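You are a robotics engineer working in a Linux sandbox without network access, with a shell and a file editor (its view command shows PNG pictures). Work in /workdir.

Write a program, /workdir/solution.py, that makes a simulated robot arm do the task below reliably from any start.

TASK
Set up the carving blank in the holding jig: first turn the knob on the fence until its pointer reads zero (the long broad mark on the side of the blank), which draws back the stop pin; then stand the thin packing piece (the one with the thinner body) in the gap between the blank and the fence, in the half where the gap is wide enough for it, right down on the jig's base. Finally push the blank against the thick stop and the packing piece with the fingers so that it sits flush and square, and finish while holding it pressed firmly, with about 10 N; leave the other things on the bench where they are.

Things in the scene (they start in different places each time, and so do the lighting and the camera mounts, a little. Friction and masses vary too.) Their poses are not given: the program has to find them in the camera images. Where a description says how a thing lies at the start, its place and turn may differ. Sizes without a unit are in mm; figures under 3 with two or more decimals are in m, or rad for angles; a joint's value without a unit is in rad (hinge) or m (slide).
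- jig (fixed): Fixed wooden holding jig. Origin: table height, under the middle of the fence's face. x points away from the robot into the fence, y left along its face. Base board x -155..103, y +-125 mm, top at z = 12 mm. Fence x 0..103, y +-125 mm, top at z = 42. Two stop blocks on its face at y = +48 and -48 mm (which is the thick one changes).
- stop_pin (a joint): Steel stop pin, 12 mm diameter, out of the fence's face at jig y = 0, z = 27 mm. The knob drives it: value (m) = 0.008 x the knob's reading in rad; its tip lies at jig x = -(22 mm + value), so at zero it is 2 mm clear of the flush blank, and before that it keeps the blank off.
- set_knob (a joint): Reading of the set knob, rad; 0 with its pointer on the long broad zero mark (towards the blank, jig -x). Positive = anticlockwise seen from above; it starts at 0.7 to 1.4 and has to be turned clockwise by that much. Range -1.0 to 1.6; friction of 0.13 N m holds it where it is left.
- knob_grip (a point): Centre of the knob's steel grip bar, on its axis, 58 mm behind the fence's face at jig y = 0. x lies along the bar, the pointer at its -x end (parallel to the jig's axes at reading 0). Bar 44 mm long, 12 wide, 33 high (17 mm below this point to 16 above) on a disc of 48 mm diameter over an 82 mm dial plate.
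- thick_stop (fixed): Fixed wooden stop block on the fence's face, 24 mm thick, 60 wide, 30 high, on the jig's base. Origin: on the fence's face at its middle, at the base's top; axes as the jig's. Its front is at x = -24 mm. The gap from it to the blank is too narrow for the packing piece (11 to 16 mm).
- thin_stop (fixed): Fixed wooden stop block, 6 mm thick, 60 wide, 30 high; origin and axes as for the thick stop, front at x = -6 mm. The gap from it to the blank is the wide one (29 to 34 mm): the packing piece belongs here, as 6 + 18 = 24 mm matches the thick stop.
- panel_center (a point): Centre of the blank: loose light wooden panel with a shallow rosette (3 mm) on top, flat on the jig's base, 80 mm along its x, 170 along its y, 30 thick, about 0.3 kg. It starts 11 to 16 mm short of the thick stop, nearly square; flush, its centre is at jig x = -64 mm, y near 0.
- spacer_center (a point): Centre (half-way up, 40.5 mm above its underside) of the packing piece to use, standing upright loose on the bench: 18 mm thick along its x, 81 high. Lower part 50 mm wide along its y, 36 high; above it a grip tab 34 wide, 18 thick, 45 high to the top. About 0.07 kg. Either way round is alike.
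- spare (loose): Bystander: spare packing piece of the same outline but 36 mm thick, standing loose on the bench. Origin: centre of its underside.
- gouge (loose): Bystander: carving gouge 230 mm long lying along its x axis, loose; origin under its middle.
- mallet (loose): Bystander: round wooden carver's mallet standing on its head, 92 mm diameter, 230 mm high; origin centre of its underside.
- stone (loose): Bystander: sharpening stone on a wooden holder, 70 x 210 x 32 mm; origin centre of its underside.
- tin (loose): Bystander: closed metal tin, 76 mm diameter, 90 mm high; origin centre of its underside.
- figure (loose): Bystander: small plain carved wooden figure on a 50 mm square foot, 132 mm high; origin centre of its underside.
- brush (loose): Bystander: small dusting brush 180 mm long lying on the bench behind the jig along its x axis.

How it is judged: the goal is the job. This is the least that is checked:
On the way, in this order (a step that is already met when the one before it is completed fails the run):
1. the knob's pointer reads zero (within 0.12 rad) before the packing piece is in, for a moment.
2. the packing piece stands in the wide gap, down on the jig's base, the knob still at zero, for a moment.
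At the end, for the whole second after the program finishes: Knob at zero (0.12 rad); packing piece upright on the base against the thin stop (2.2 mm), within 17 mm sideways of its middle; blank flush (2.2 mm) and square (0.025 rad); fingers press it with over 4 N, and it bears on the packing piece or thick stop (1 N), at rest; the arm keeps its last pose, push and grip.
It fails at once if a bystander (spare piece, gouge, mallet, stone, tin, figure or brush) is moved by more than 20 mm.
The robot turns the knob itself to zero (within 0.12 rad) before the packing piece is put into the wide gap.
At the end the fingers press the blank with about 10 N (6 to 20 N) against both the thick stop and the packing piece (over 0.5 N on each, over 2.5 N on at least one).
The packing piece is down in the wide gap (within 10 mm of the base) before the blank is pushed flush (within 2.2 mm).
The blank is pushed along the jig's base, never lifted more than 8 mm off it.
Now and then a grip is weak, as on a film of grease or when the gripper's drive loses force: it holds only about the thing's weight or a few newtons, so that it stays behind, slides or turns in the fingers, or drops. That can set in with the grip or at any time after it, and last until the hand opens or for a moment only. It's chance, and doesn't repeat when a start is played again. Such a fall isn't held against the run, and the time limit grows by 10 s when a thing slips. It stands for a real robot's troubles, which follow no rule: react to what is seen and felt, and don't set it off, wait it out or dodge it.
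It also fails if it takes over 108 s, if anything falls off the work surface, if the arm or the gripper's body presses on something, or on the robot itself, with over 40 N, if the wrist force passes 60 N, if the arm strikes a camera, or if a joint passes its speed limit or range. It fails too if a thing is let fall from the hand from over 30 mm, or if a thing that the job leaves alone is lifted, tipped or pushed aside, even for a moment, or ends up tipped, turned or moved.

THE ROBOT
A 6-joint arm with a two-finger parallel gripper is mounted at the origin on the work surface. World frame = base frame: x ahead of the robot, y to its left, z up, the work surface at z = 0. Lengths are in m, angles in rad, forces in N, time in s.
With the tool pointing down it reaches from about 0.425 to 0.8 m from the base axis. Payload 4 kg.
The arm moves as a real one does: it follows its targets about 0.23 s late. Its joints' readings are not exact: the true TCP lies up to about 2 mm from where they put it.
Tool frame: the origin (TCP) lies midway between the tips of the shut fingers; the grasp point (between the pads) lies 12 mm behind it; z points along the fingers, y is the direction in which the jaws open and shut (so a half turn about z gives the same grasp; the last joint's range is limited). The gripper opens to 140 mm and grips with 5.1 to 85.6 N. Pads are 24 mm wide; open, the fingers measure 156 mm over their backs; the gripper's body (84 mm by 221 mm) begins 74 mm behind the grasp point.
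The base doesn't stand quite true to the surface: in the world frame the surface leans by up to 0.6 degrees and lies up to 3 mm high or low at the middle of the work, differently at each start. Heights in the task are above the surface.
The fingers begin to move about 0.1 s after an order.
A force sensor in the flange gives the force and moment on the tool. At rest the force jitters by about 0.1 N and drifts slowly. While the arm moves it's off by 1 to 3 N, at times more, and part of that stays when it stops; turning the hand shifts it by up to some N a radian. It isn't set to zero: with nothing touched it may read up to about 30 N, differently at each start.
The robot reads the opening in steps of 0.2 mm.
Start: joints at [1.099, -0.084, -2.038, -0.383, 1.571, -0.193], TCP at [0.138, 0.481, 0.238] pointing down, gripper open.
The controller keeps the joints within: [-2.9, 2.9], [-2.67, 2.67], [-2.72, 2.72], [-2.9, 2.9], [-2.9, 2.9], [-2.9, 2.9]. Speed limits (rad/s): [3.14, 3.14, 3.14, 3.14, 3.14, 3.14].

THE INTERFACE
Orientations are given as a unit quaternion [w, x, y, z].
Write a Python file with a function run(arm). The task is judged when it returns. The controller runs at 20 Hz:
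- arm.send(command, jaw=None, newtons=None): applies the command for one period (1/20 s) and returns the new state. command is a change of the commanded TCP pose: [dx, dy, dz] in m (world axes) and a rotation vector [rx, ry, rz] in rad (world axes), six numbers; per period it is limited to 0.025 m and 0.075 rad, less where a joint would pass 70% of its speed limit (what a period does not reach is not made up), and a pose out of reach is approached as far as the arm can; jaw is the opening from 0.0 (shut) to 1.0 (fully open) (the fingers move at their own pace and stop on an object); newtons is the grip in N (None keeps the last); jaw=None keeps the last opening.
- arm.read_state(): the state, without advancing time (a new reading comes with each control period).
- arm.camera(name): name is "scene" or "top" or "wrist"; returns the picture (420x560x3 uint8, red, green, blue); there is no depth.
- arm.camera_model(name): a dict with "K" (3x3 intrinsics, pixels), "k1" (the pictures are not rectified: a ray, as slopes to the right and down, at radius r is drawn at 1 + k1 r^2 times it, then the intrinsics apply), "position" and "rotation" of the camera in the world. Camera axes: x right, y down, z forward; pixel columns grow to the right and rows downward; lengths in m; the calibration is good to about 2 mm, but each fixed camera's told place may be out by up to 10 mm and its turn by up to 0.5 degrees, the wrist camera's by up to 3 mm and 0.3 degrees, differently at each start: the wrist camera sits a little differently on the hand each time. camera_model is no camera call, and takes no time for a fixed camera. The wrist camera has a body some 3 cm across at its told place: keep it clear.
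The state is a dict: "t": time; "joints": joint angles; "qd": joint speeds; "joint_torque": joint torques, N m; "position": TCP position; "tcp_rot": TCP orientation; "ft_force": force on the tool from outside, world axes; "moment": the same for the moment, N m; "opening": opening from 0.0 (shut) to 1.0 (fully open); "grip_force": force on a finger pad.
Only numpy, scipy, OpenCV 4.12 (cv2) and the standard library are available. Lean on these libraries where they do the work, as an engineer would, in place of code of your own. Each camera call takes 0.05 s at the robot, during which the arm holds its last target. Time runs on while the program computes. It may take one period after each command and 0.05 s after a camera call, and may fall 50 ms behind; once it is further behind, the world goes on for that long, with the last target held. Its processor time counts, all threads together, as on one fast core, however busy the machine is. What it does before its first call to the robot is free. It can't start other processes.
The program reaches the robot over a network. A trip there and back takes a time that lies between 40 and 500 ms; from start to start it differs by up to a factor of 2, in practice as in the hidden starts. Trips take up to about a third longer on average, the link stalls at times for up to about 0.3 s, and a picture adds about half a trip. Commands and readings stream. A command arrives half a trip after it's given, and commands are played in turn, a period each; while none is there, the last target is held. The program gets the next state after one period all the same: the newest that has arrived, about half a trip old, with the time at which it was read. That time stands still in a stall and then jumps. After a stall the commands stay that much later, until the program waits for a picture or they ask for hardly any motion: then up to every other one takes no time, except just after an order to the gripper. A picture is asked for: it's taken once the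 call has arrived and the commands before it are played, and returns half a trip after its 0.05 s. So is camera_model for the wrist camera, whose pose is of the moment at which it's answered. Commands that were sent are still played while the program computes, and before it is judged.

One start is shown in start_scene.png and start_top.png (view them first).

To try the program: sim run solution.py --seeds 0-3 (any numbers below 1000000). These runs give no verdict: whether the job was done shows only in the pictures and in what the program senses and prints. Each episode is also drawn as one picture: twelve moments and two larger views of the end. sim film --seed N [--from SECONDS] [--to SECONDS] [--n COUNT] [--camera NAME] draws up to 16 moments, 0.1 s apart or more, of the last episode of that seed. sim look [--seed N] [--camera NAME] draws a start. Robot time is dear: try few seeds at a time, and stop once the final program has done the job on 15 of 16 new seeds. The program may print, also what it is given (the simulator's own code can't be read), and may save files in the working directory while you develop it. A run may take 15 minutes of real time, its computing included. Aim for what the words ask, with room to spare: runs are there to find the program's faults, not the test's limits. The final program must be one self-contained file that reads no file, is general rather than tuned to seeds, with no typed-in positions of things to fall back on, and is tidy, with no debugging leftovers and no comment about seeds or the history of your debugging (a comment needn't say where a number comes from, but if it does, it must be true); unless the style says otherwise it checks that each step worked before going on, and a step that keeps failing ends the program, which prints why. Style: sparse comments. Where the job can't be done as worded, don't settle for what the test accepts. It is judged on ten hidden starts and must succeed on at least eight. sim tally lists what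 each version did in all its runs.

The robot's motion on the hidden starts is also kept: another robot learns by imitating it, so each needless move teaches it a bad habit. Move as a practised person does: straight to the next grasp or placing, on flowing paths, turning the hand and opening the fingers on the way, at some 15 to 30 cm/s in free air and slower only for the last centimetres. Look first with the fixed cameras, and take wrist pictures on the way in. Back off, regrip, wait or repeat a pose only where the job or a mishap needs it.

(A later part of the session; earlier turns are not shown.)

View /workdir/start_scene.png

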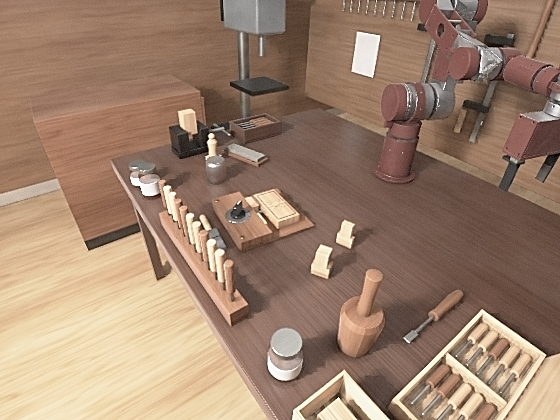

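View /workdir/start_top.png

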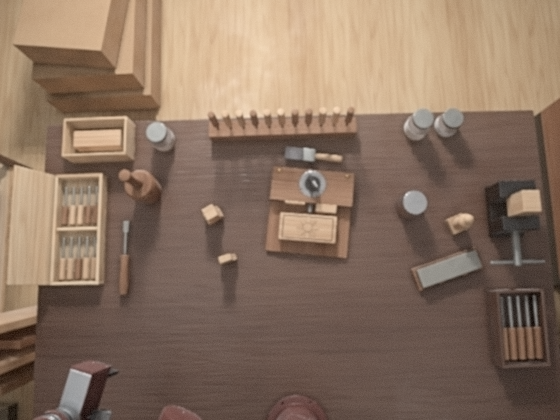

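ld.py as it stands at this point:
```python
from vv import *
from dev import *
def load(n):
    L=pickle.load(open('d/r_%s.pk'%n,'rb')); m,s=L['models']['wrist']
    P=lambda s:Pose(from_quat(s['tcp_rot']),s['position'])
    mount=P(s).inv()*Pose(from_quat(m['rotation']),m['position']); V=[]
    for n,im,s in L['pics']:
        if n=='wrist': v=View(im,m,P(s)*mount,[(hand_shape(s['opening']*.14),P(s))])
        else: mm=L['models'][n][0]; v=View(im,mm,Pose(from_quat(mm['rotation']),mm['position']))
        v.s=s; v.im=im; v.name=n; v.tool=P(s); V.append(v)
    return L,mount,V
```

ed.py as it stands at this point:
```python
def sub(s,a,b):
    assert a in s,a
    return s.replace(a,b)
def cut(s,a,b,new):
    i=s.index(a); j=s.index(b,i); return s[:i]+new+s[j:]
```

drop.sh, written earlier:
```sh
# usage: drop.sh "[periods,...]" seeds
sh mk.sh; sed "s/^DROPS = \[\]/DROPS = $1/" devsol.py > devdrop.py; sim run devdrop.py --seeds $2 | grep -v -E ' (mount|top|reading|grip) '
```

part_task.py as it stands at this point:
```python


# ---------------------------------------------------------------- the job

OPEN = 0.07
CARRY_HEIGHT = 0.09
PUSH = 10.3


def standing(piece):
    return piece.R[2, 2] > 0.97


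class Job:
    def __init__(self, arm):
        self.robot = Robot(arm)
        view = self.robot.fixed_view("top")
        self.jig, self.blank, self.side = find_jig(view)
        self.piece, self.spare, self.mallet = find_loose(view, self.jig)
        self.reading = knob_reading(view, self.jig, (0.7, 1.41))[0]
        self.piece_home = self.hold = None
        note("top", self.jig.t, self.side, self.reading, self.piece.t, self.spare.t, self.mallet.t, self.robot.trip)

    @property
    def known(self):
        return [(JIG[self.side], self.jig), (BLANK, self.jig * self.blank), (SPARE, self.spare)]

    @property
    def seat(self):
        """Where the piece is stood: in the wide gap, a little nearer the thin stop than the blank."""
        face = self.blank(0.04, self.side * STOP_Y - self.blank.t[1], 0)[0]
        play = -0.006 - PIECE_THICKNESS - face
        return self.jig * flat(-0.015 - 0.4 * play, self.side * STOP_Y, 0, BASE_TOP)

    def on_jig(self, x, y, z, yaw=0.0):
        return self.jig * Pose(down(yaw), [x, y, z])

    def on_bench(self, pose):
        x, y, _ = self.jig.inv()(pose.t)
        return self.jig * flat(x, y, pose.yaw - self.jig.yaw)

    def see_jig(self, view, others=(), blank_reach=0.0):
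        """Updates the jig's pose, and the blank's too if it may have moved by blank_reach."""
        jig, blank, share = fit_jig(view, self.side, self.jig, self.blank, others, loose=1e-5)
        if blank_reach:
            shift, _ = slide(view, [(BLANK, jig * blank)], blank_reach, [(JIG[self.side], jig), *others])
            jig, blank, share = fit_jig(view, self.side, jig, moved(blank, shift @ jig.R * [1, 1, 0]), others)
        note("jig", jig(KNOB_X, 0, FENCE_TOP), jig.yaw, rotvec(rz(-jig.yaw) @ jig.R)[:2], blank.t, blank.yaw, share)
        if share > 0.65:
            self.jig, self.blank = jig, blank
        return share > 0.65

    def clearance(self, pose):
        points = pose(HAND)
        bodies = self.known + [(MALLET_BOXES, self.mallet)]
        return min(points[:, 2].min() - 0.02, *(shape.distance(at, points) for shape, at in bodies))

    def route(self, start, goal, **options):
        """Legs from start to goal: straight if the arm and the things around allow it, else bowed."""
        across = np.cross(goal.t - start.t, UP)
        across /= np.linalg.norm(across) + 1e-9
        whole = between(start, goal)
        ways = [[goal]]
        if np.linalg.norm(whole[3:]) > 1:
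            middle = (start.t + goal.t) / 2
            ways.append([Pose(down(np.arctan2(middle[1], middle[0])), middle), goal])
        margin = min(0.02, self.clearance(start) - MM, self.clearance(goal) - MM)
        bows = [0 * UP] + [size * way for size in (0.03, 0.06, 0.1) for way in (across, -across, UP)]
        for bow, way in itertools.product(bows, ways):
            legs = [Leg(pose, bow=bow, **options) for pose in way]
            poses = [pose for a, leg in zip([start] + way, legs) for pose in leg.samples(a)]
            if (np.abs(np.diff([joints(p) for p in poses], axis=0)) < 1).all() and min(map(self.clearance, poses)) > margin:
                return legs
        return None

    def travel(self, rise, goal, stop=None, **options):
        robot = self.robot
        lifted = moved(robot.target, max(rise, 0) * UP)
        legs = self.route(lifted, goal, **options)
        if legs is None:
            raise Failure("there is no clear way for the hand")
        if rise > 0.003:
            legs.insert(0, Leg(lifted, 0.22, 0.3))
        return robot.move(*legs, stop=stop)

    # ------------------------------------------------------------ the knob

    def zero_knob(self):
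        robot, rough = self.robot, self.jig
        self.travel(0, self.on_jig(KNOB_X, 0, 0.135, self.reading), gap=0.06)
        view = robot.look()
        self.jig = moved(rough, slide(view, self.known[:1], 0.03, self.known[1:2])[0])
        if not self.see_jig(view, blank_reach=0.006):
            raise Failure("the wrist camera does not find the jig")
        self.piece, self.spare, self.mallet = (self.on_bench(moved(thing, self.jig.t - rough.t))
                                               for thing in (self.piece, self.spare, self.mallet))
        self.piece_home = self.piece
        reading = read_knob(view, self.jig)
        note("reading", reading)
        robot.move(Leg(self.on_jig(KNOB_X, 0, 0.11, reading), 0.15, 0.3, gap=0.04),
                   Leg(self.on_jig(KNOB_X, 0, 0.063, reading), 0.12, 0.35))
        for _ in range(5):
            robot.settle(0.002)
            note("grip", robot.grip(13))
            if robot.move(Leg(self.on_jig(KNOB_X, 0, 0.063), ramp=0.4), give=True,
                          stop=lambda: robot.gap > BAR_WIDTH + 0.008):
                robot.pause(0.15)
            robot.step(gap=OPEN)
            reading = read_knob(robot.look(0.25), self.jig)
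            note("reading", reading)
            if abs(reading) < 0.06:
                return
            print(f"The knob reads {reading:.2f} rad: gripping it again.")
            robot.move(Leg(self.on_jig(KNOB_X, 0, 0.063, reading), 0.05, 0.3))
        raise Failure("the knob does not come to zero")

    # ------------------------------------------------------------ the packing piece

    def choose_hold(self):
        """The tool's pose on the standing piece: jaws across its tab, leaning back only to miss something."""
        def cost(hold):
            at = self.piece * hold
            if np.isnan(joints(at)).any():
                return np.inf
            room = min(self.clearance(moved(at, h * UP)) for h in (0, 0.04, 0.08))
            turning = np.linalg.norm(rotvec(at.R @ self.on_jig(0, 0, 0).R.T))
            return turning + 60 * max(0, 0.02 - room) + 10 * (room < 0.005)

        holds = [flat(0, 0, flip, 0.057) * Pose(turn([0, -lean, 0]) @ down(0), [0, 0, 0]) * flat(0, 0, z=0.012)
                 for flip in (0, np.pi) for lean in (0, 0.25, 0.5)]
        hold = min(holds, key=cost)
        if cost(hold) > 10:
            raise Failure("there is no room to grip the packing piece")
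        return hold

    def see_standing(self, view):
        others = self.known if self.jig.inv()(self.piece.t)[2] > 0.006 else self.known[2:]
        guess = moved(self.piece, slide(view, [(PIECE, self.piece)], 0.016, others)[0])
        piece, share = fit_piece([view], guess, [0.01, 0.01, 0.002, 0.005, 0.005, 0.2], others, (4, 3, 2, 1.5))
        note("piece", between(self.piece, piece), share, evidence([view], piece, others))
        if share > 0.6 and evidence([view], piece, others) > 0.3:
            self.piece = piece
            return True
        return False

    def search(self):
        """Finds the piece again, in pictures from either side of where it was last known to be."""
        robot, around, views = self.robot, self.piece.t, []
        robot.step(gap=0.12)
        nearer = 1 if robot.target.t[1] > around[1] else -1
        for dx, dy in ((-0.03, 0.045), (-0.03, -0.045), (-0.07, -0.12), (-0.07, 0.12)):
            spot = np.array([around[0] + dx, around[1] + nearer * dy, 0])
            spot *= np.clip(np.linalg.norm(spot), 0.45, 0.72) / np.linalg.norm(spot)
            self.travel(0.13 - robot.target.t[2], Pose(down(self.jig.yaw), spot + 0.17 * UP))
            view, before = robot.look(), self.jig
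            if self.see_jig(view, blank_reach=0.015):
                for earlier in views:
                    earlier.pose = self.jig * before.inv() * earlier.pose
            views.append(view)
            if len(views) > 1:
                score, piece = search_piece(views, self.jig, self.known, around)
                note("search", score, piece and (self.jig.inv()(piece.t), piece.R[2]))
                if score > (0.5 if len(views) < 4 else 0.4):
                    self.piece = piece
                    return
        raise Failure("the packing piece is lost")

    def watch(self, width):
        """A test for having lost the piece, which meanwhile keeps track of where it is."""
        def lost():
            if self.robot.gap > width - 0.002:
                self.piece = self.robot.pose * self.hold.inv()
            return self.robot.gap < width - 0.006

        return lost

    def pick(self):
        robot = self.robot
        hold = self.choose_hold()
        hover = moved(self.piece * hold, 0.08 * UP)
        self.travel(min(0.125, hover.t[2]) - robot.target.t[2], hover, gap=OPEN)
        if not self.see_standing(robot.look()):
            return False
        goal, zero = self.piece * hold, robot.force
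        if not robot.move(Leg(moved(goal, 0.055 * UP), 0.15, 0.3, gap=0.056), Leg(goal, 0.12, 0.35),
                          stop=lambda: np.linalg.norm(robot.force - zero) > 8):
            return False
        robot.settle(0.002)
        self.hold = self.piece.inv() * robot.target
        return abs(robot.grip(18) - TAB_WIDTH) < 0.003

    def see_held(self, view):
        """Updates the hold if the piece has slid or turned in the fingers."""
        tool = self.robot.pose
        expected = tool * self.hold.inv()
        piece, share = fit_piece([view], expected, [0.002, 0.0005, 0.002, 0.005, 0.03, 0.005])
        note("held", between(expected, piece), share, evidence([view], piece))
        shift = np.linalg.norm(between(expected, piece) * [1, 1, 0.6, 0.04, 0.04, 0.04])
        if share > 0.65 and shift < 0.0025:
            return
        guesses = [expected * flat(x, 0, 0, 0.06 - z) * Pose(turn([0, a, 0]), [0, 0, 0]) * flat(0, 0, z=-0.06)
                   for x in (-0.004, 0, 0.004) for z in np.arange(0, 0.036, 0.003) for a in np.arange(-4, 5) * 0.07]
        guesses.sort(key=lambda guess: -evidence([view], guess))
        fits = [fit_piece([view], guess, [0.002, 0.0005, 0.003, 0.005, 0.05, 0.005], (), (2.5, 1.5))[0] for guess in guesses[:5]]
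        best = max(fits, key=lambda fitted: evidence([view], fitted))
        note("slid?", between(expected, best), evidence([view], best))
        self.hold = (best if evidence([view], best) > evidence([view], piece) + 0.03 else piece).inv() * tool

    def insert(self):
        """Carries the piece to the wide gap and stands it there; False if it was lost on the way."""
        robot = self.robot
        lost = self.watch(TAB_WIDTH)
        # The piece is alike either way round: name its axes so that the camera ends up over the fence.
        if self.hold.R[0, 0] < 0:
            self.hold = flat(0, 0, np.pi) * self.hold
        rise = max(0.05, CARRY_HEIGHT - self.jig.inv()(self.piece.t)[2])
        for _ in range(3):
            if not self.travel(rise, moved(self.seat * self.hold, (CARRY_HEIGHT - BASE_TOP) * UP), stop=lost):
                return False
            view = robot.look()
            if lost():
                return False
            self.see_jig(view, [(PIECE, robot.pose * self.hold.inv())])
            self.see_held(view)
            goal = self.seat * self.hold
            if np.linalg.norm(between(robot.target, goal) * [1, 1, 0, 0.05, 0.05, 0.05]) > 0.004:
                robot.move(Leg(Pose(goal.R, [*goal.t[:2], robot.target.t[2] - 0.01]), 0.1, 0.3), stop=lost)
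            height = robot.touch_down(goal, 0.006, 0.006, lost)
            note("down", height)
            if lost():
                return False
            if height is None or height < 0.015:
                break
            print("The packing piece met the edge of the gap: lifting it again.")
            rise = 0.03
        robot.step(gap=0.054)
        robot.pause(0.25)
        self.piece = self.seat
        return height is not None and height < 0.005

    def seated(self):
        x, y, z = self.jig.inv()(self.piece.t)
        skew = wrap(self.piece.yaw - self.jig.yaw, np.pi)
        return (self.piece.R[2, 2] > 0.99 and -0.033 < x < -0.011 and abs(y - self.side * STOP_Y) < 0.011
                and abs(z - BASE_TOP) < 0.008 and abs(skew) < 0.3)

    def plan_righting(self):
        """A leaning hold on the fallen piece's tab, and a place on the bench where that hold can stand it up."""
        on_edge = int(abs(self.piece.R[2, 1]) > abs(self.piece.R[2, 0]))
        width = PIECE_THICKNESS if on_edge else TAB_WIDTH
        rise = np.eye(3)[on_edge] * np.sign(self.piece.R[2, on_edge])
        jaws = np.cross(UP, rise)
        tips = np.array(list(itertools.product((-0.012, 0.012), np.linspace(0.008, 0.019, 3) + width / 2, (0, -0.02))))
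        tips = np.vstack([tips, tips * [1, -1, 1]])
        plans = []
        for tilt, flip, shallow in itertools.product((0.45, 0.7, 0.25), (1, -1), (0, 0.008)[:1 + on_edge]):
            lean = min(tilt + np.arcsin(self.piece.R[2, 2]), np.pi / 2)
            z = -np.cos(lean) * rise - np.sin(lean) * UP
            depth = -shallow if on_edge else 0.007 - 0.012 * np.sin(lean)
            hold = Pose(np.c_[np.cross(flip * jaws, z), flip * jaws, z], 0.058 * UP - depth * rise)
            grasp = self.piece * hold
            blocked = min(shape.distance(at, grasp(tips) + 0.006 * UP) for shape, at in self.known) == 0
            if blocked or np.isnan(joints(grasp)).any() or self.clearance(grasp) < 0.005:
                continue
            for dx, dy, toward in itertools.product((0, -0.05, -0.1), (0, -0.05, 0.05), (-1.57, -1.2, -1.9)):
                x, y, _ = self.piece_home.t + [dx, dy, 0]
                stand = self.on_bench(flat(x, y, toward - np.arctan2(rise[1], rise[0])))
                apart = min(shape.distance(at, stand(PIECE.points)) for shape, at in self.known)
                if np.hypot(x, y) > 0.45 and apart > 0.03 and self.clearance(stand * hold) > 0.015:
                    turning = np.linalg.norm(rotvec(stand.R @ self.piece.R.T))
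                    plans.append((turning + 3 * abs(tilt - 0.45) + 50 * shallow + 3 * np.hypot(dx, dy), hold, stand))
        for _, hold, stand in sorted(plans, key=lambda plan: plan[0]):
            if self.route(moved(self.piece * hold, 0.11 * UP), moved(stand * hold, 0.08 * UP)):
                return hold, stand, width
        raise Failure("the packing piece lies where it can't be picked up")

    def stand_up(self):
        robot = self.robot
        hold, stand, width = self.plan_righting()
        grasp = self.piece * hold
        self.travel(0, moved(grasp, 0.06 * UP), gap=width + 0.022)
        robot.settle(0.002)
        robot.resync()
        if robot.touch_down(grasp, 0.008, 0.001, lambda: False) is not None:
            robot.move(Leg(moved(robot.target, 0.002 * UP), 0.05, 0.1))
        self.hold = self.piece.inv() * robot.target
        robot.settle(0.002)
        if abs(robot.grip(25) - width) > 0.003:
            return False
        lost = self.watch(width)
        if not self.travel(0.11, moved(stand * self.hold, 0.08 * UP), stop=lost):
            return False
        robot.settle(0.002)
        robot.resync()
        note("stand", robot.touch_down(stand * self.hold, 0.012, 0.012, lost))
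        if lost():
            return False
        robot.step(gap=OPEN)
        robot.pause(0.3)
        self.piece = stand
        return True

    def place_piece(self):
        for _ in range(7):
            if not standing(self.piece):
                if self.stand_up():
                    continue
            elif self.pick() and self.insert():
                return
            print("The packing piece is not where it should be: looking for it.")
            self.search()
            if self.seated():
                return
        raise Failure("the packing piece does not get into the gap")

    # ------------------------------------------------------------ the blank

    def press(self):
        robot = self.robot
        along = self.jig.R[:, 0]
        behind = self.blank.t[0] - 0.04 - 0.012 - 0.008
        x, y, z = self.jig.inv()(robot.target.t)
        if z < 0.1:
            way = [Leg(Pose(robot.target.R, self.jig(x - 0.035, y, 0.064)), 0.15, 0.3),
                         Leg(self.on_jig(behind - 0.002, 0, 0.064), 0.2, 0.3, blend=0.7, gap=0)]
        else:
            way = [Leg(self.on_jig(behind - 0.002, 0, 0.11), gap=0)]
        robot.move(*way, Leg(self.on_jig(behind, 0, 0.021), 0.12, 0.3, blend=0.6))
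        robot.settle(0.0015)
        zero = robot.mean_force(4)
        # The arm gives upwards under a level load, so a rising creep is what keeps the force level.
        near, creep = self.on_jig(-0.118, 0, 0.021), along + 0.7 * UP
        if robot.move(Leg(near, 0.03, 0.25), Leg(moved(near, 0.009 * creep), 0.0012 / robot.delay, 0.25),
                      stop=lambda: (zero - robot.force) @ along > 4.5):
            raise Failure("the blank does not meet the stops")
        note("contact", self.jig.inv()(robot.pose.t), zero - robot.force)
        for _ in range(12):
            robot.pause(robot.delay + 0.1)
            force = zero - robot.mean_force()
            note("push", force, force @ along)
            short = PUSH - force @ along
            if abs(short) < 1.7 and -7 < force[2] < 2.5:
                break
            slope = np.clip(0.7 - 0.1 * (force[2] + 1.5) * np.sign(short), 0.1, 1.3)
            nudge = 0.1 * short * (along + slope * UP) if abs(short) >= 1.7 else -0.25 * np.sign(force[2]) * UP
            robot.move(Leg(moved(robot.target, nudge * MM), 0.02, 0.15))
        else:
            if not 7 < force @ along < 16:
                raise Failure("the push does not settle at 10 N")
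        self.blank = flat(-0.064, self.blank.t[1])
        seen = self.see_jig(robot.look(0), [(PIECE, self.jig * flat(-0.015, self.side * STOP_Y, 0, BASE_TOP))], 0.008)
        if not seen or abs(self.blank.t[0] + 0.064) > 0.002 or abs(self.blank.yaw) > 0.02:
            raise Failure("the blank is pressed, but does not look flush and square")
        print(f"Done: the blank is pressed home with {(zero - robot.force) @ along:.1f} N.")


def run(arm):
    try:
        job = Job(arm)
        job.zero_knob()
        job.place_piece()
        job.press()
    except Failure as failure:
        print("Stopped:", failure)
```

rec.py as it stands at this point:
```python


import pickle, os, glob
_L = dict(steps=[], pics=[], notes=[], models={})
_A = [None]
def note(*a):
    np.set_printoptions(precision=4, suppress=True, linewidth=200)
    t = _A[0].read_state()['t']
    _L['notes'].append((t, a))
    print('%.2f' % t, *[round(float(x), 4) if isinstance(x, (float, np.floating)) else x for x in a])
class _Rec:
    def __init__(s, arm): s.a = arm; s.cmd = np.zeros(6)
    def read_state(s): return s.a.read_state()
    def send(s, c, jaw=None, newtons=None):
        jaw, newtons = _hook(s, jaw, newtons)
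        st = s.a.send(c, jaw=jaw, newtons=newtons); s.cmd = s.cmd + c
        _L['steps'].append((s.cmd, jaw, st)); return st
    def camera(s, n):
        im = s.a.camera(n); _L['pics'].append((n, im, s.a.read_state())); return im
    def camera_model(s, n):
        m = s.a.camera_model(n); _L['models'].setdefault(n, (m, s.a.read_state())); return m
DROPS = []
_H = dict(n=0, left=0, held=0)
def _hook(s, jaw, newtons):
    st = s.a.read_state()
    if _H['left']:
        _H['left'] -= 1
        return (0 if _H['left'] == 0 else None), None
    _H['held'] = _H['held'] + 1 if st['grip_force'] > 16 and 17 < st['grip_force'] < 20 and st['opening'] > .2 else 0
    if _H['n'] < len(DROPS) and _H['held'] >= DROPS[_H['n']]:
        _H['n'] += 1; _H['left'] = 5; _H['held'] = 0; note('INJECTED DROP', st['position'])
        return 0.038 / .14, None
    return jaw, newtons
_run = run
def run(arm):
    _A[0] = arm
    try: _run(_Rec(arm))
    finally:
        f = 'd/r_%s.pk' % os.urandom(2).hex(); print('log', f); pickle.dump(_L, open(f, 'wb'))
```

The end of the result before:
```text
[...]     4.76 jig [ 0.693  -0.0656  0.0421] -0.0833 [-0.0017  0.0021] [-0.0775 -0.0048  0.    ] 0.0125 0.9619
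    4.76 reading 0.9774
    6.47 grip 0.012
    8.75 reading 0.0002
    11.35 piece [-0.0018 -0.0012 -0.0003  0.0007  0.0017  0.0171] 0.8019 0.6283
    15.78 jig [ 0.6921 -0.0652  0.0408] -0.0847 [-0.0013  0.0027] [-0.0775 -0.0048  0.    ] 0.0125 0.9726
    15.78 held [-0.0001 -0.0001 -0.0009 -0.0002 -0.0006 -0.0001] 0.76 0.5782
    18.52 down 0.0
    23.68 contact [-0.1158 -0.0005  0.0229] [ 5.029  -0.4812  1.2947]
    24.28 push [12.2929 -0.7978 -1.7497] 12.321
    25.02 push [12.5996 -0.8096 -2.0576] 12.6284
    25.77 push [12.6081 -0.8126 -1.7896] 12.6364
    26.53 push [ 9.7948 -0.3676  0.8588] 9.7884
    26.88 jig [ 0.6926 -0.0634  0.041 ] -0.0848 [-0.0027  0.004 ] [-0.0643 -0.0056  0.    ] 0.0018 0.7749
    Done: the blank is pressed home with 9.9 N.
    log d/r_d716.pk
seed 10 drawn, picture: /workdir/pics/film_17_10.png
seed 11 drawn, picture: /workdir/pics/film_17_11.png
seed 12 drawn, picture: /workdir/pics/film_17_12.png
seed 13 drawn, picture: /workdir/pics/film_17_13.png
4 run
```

```bash
cd /workdir; cat > pl.py <<'E'
import sys
from ld import *
o=[]
for n in sys.argv[1:]:
    L=pickle.load(open('d/r_%s.pk'%n,'rb')); S=[s[2] for s in L['steps']]
    t=np.array([s['t'] for s in S]); k=np.r_[True,np.diff(t)>.02]; S=[s for s,a in zip(S,k) if a]; t=t[k]
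    p=np.array([s['position'] for s in S]); f=np.array([s['ft_force'] for s in S]); g=np.array([s['opening'] for s in S])*140
    v=np.linalg.norm(np.gradient(p,t,axis=0),axis=1)*1000; T=max(30,t[-1])
    im=np.full((330,1800,3),255,np.uint8); X=lambda t:t/T*1790
    for s in range(0,int(T)+1): cv2.line(im,(int(X(s)),0),(int(X(s)),330),(230,230,230)); cv2.putText(im,str(s),(int(X(s)),12),0,.35,(0,0,0))
    for y,c in ((v,(255,0,0)),(np.linalg.norm(f-f[0],axis=1)*10,(0,0,255)),(g*2,(0,160,0)),(p[:,2]*1000,(0,0,0))):
        cv2.polylines(im,[np.int32(np.c_[X(t),325-y])],False,c,1,cv2.LINE_AA)
    o.append(im)
sheet(o,1)
E
python3 pl.py 3889 6034 d40b d716
```

View /workdir/m.png

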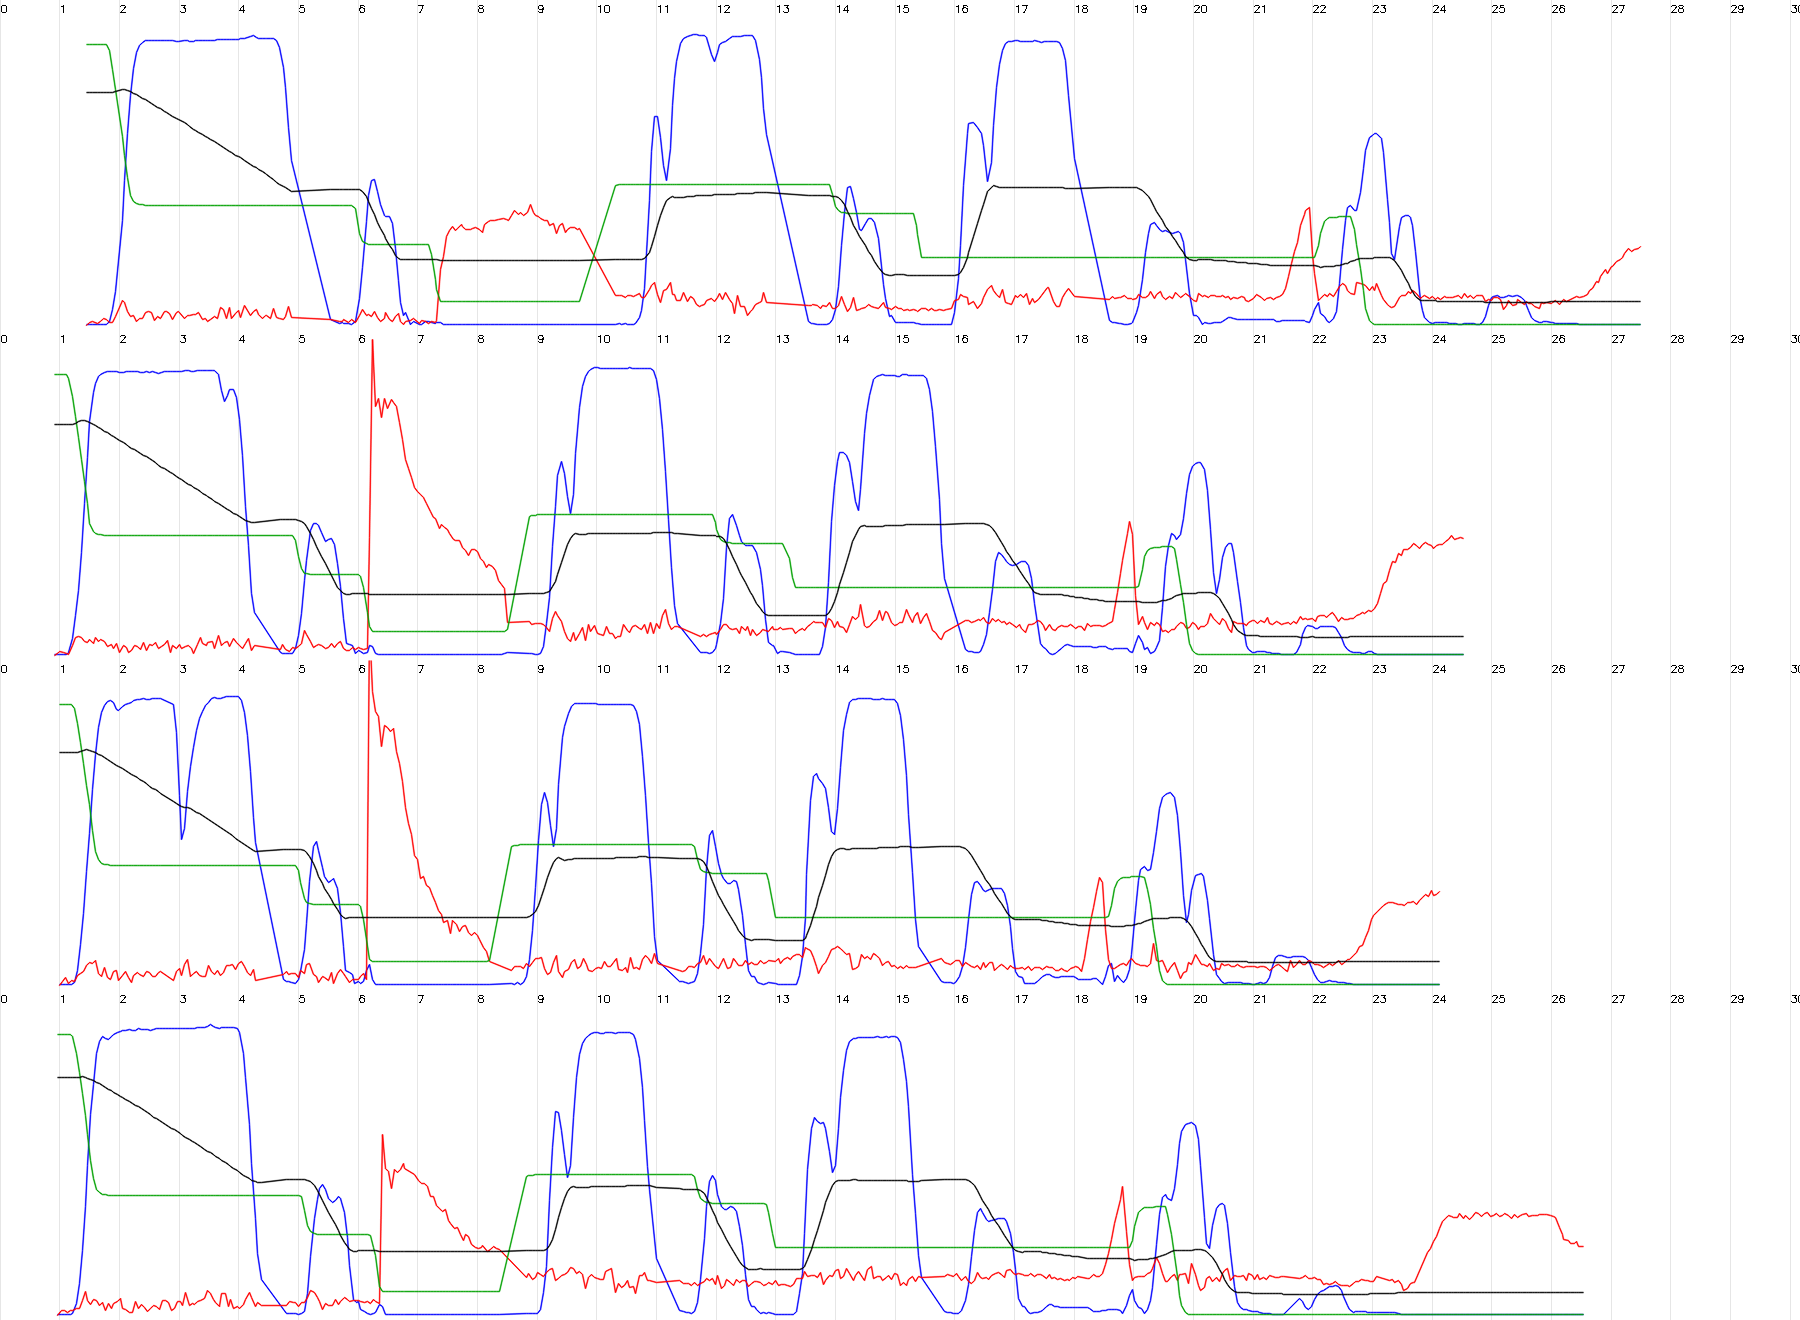

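```bash
cd /workdir; python3 - <<'E'
from ed import *
s=open('part_task.py').read()
s=sub(s,"0.2, 0.3, blend=0.7, gap=0)]","0.2, 0.3, blend=0.7)]")
s=sub(s,"0, 0.11), gap=0)]","0, 0.11), gap=0.03)]")
s=sub(s,"0.12, 0.3, blend=0.6))","0.12, 0.3, blend=0.6, gap=0))")
s=sub(s,"goal, 0.006, 0.006, lost","goal, 0.0045, 0.006, lost")
s=sub(s,"along > 4.5","along > 5.5")
s=sub(s,"if abs(short) < 1.7 and -7","if -2.5 < short < 1.5 and -7")
s=sub(s,"if abs(short) >= 1.7 else","if abs(short) >= 1.5 else")
open('part_task.py','w').write(s)
s=open('rec.py').read()
s=sub(s,"    st = s.a.read_state()\n    if _H","    st = s.a.read_state()\n    if WEAK and newtons == 13: WEAK.pop(); note('INJECTED WEAK'); return jaw, 5.1\n    if _H")
s=sub(s,"DROPS = []\n","DROPS = []\nWEAK = []\n")
open('rec.py','w').write(s)
s=open('drop.sh').read()
s=sub(s,'$1/"','$1/;s/^WEAK = \\[\\]/WEAK = [$3]/"').replace("(mount|top|reading|grip)","(mount|top|jig)")
open('drop.sh','w').write(s)
E
python3 -c "
from ld import *
import glob
for f in sorted(glob.glob('d/r_*.pk')):
  L=pickle.load(open(f,'rb')); S=[s[2] for s in L['steps']]
  k=[s for s in S if 11<s['opening']*140<13 and s['grip_force']>3]; p=[s for s in S if 33<s['opening']*140<35 and s['grip_force']>0.5]
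  i=[i for i,s in enumerate(S) if s is k[0]][0] if k else 0
  if k: print(f,'knob gf %.1f'%min(s['grip_force'] for s in k[2:]),'piece gf',p and round(min(s['grip_force'] for s in p[2:-2]),1),(S[i+3]['ft_force']-S[i-4]['ft_force'])@from_quat(S[i]['tcp_rot']))
"
sh drop.sh "[3,26]" 14 1; sh drop.sh "[30]" 15,17
```

```text
d/r_16ec.pk knob gf 25.2 piece gf [] [ -7.9737 -37.8107 -32.8498]
d/r_19b2.pk knob gf 12.9 piece gf 18.0 [-0.0751 -1.4198 -1.1703]
d/r_21f4.pk knob gf 13.0 piece gf 18.0 [ -2.585  -11.0613  -7.8729]
d/r_3889.pk knob gf 13.0 piece gf 18.0 [-1.1494 -7.0126 -6.2222]
d/r_4f2b.pk knob gf 13.0 piece gf 11.1 [-2.8302 -4.5758 -4.6665]
d/r_6034.pk knob gf 13.0 piece gf 18.0 [ -5.0823 -17.0036 -14.8897]
d/r_86df.pk knob gf 13.0 piece gf 18.0 [ -9.6313 -23.6597 -23.6144]
d/r_9527.pk knob gf 12.6 piece gf 15.0 [-1.4202 -6.4077 -6.057 ]
d/r_96e8.pk knob gf 13.0 piece gf 18.0 [-1.0079 -8.7383 -7.9254]
d/r_bf84.pk knob gf 13.0 piece gf 18.0 [ 1.0515 -8.6723 -7.6601]
d/r_d40b.pk knob gf 13.0 piece gf 18.0 [ -9.8041 -18.6327 -16.0563]
d/r_d716.pk knob gf 13.0 piece gf 18.0 [-4.8952 -8.8756 -7.5763]
d/r_e047.pk knob gf 13.0 piece gf 18.0 [ -2.7822 -26.448  -22.5326]
d/r_e76c.pk knob gf 13.0 piece gf 18.0 [ -7.5776 -12.8339 -11.1889]
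seed 14: ran (34.98 s, 3.23 s of it while the program computed)
  peaks (forces smoothed over 0.04 s; joint_speed as a share of its limit): {'wrist_N': 15.95, 'joint_speed': 0.28}
  printed:
    5.26 reading 1.0429
    6.47 INJECTED WEAK
    7.11 grip 0.0123
    9.62 reading 0.0664
    The knob reads 0.07 rad: gripping it again.
    11.18 grip 0.012
    12.58 reading -0.0126
    15.44 piece [-0.0001  0.0013 -0.0021 -0.0003  0.0023  0.027 ] 0.9038 0.6658
    17.44 INJECTED DROP [0.4295 0.2393 0.0433]
    The packing piece is not where it should be: looking for it.
    22.57 search 0.6823 (array([-0.1365,  0.3556, -0.0004]), array([-0.0017,  0.0065,  1.    ]))
    24.14 piece [-0.0009 -0.0009 -0.0015  0.0019  0.0011 -0.0022] 0.9065 0.6743
    27.29 INJECTED DROP [0.4447 0.2048 0.1341]
    The packing piece is not where it should be: looking for it.
    33.54 search 0.8386 (array([-0.0667,  0.166 ,  0.0102]), array([-0.9999,  0.0084, -0.0082]))
    Stopped: the packing piece lies where it can't be picked up
    log d/r_421b.pk
seed 14 drawn, picture: /workdir/pics/film_18_14.png
1 run
seed 15: ran (30.45 s, 6.84 s of it while the program computed)
  peaks (forces smoothed over 0.04 s; joint_speed as a share of its limit): {'wrist_N': 14.82, 'joint_speed': 0.28}
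  printed:
    4.73 reading 1.3081
    6.38 grip 0.012
    9.22 reading 0.0134
    11.89 piece [-0.005   0.0003 -0.     -0.      0.0014  0.262 ] 0.8347 0.7209
    15.20 INJECTED DROP [0.5319 0.1978 0.1332]
    The packing piece is not where it should be: looking for it.
    21.15 search 0.4062 (array([-0.0427,  0.1841, -0.0042]), array([-0.0384,  0.0871,  0.9955]))
    24.82 search 0.3056 (array([-0.0437,  0.1908,  0.0018]), array([ 0.0318, -0.0173,  0.9993]))
    29.05 search 0.2509 (array([-0.0419,  0.1893,  0.0007]), array([ 0.0528, -0.0734,  0.9959]))
    Stopped: the packing piece is lost
    log d/r_48fa.pk
seed 17: ran (61.77 s, 2.42 s of it while the program computed)
  peaks (forces smoothed over 0.04 s; joint_speed as a share of its limit): {'wrist_N': 12.5, 'joint_speed': 0.41}
  printed:
    5.53 reading 0.7507
    7.58 grip 0.0121
    9.78 reading 0.0114
    12.95 piece [-0.0027  0.0021  0.0011  0.0012  0.0001 -0.0099] 0.8302 0.6297
    16.40 INJECTED DROP [0.4948 0.2103 0.1346]
    The packing piece is not where it should be: looking for it.
    22.42 search 0.7286 (array([-0.045 ,  0.2476,  0.0331]), array([-0.0018, -0.9859, -0.1671]))
    37.95 stand 0.0008
    45.08 piece [ 0.0022 -0.0005  0.0005 -0.0006  0.0013 -0.0198] 0.8936 0.6559
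    50.00 held [-0.0005  0.0002 -0.0005  0.0001 -0.0083  0.0001] 0.975 0.672
    53.10 down -0.0001
    58.11 contact [-0.1173 -0.0001  0.0218] [ 6.2239 -1.7502  2.3099]
    58.85 push [ 8.4268 -1.4959  2.0187] 8.4844
    59.74 push [ 9.0719 -1.5674  1.8536] 9.1315
    Done: the blank is pressed home with 9.2 N.
    log d/r_5078.pk
seed 15 drawn, picture: /workdir/pics/film_20_15.png
seed 17 drawn, picture: /workdir/pics/film_20_17.png
2 run
```

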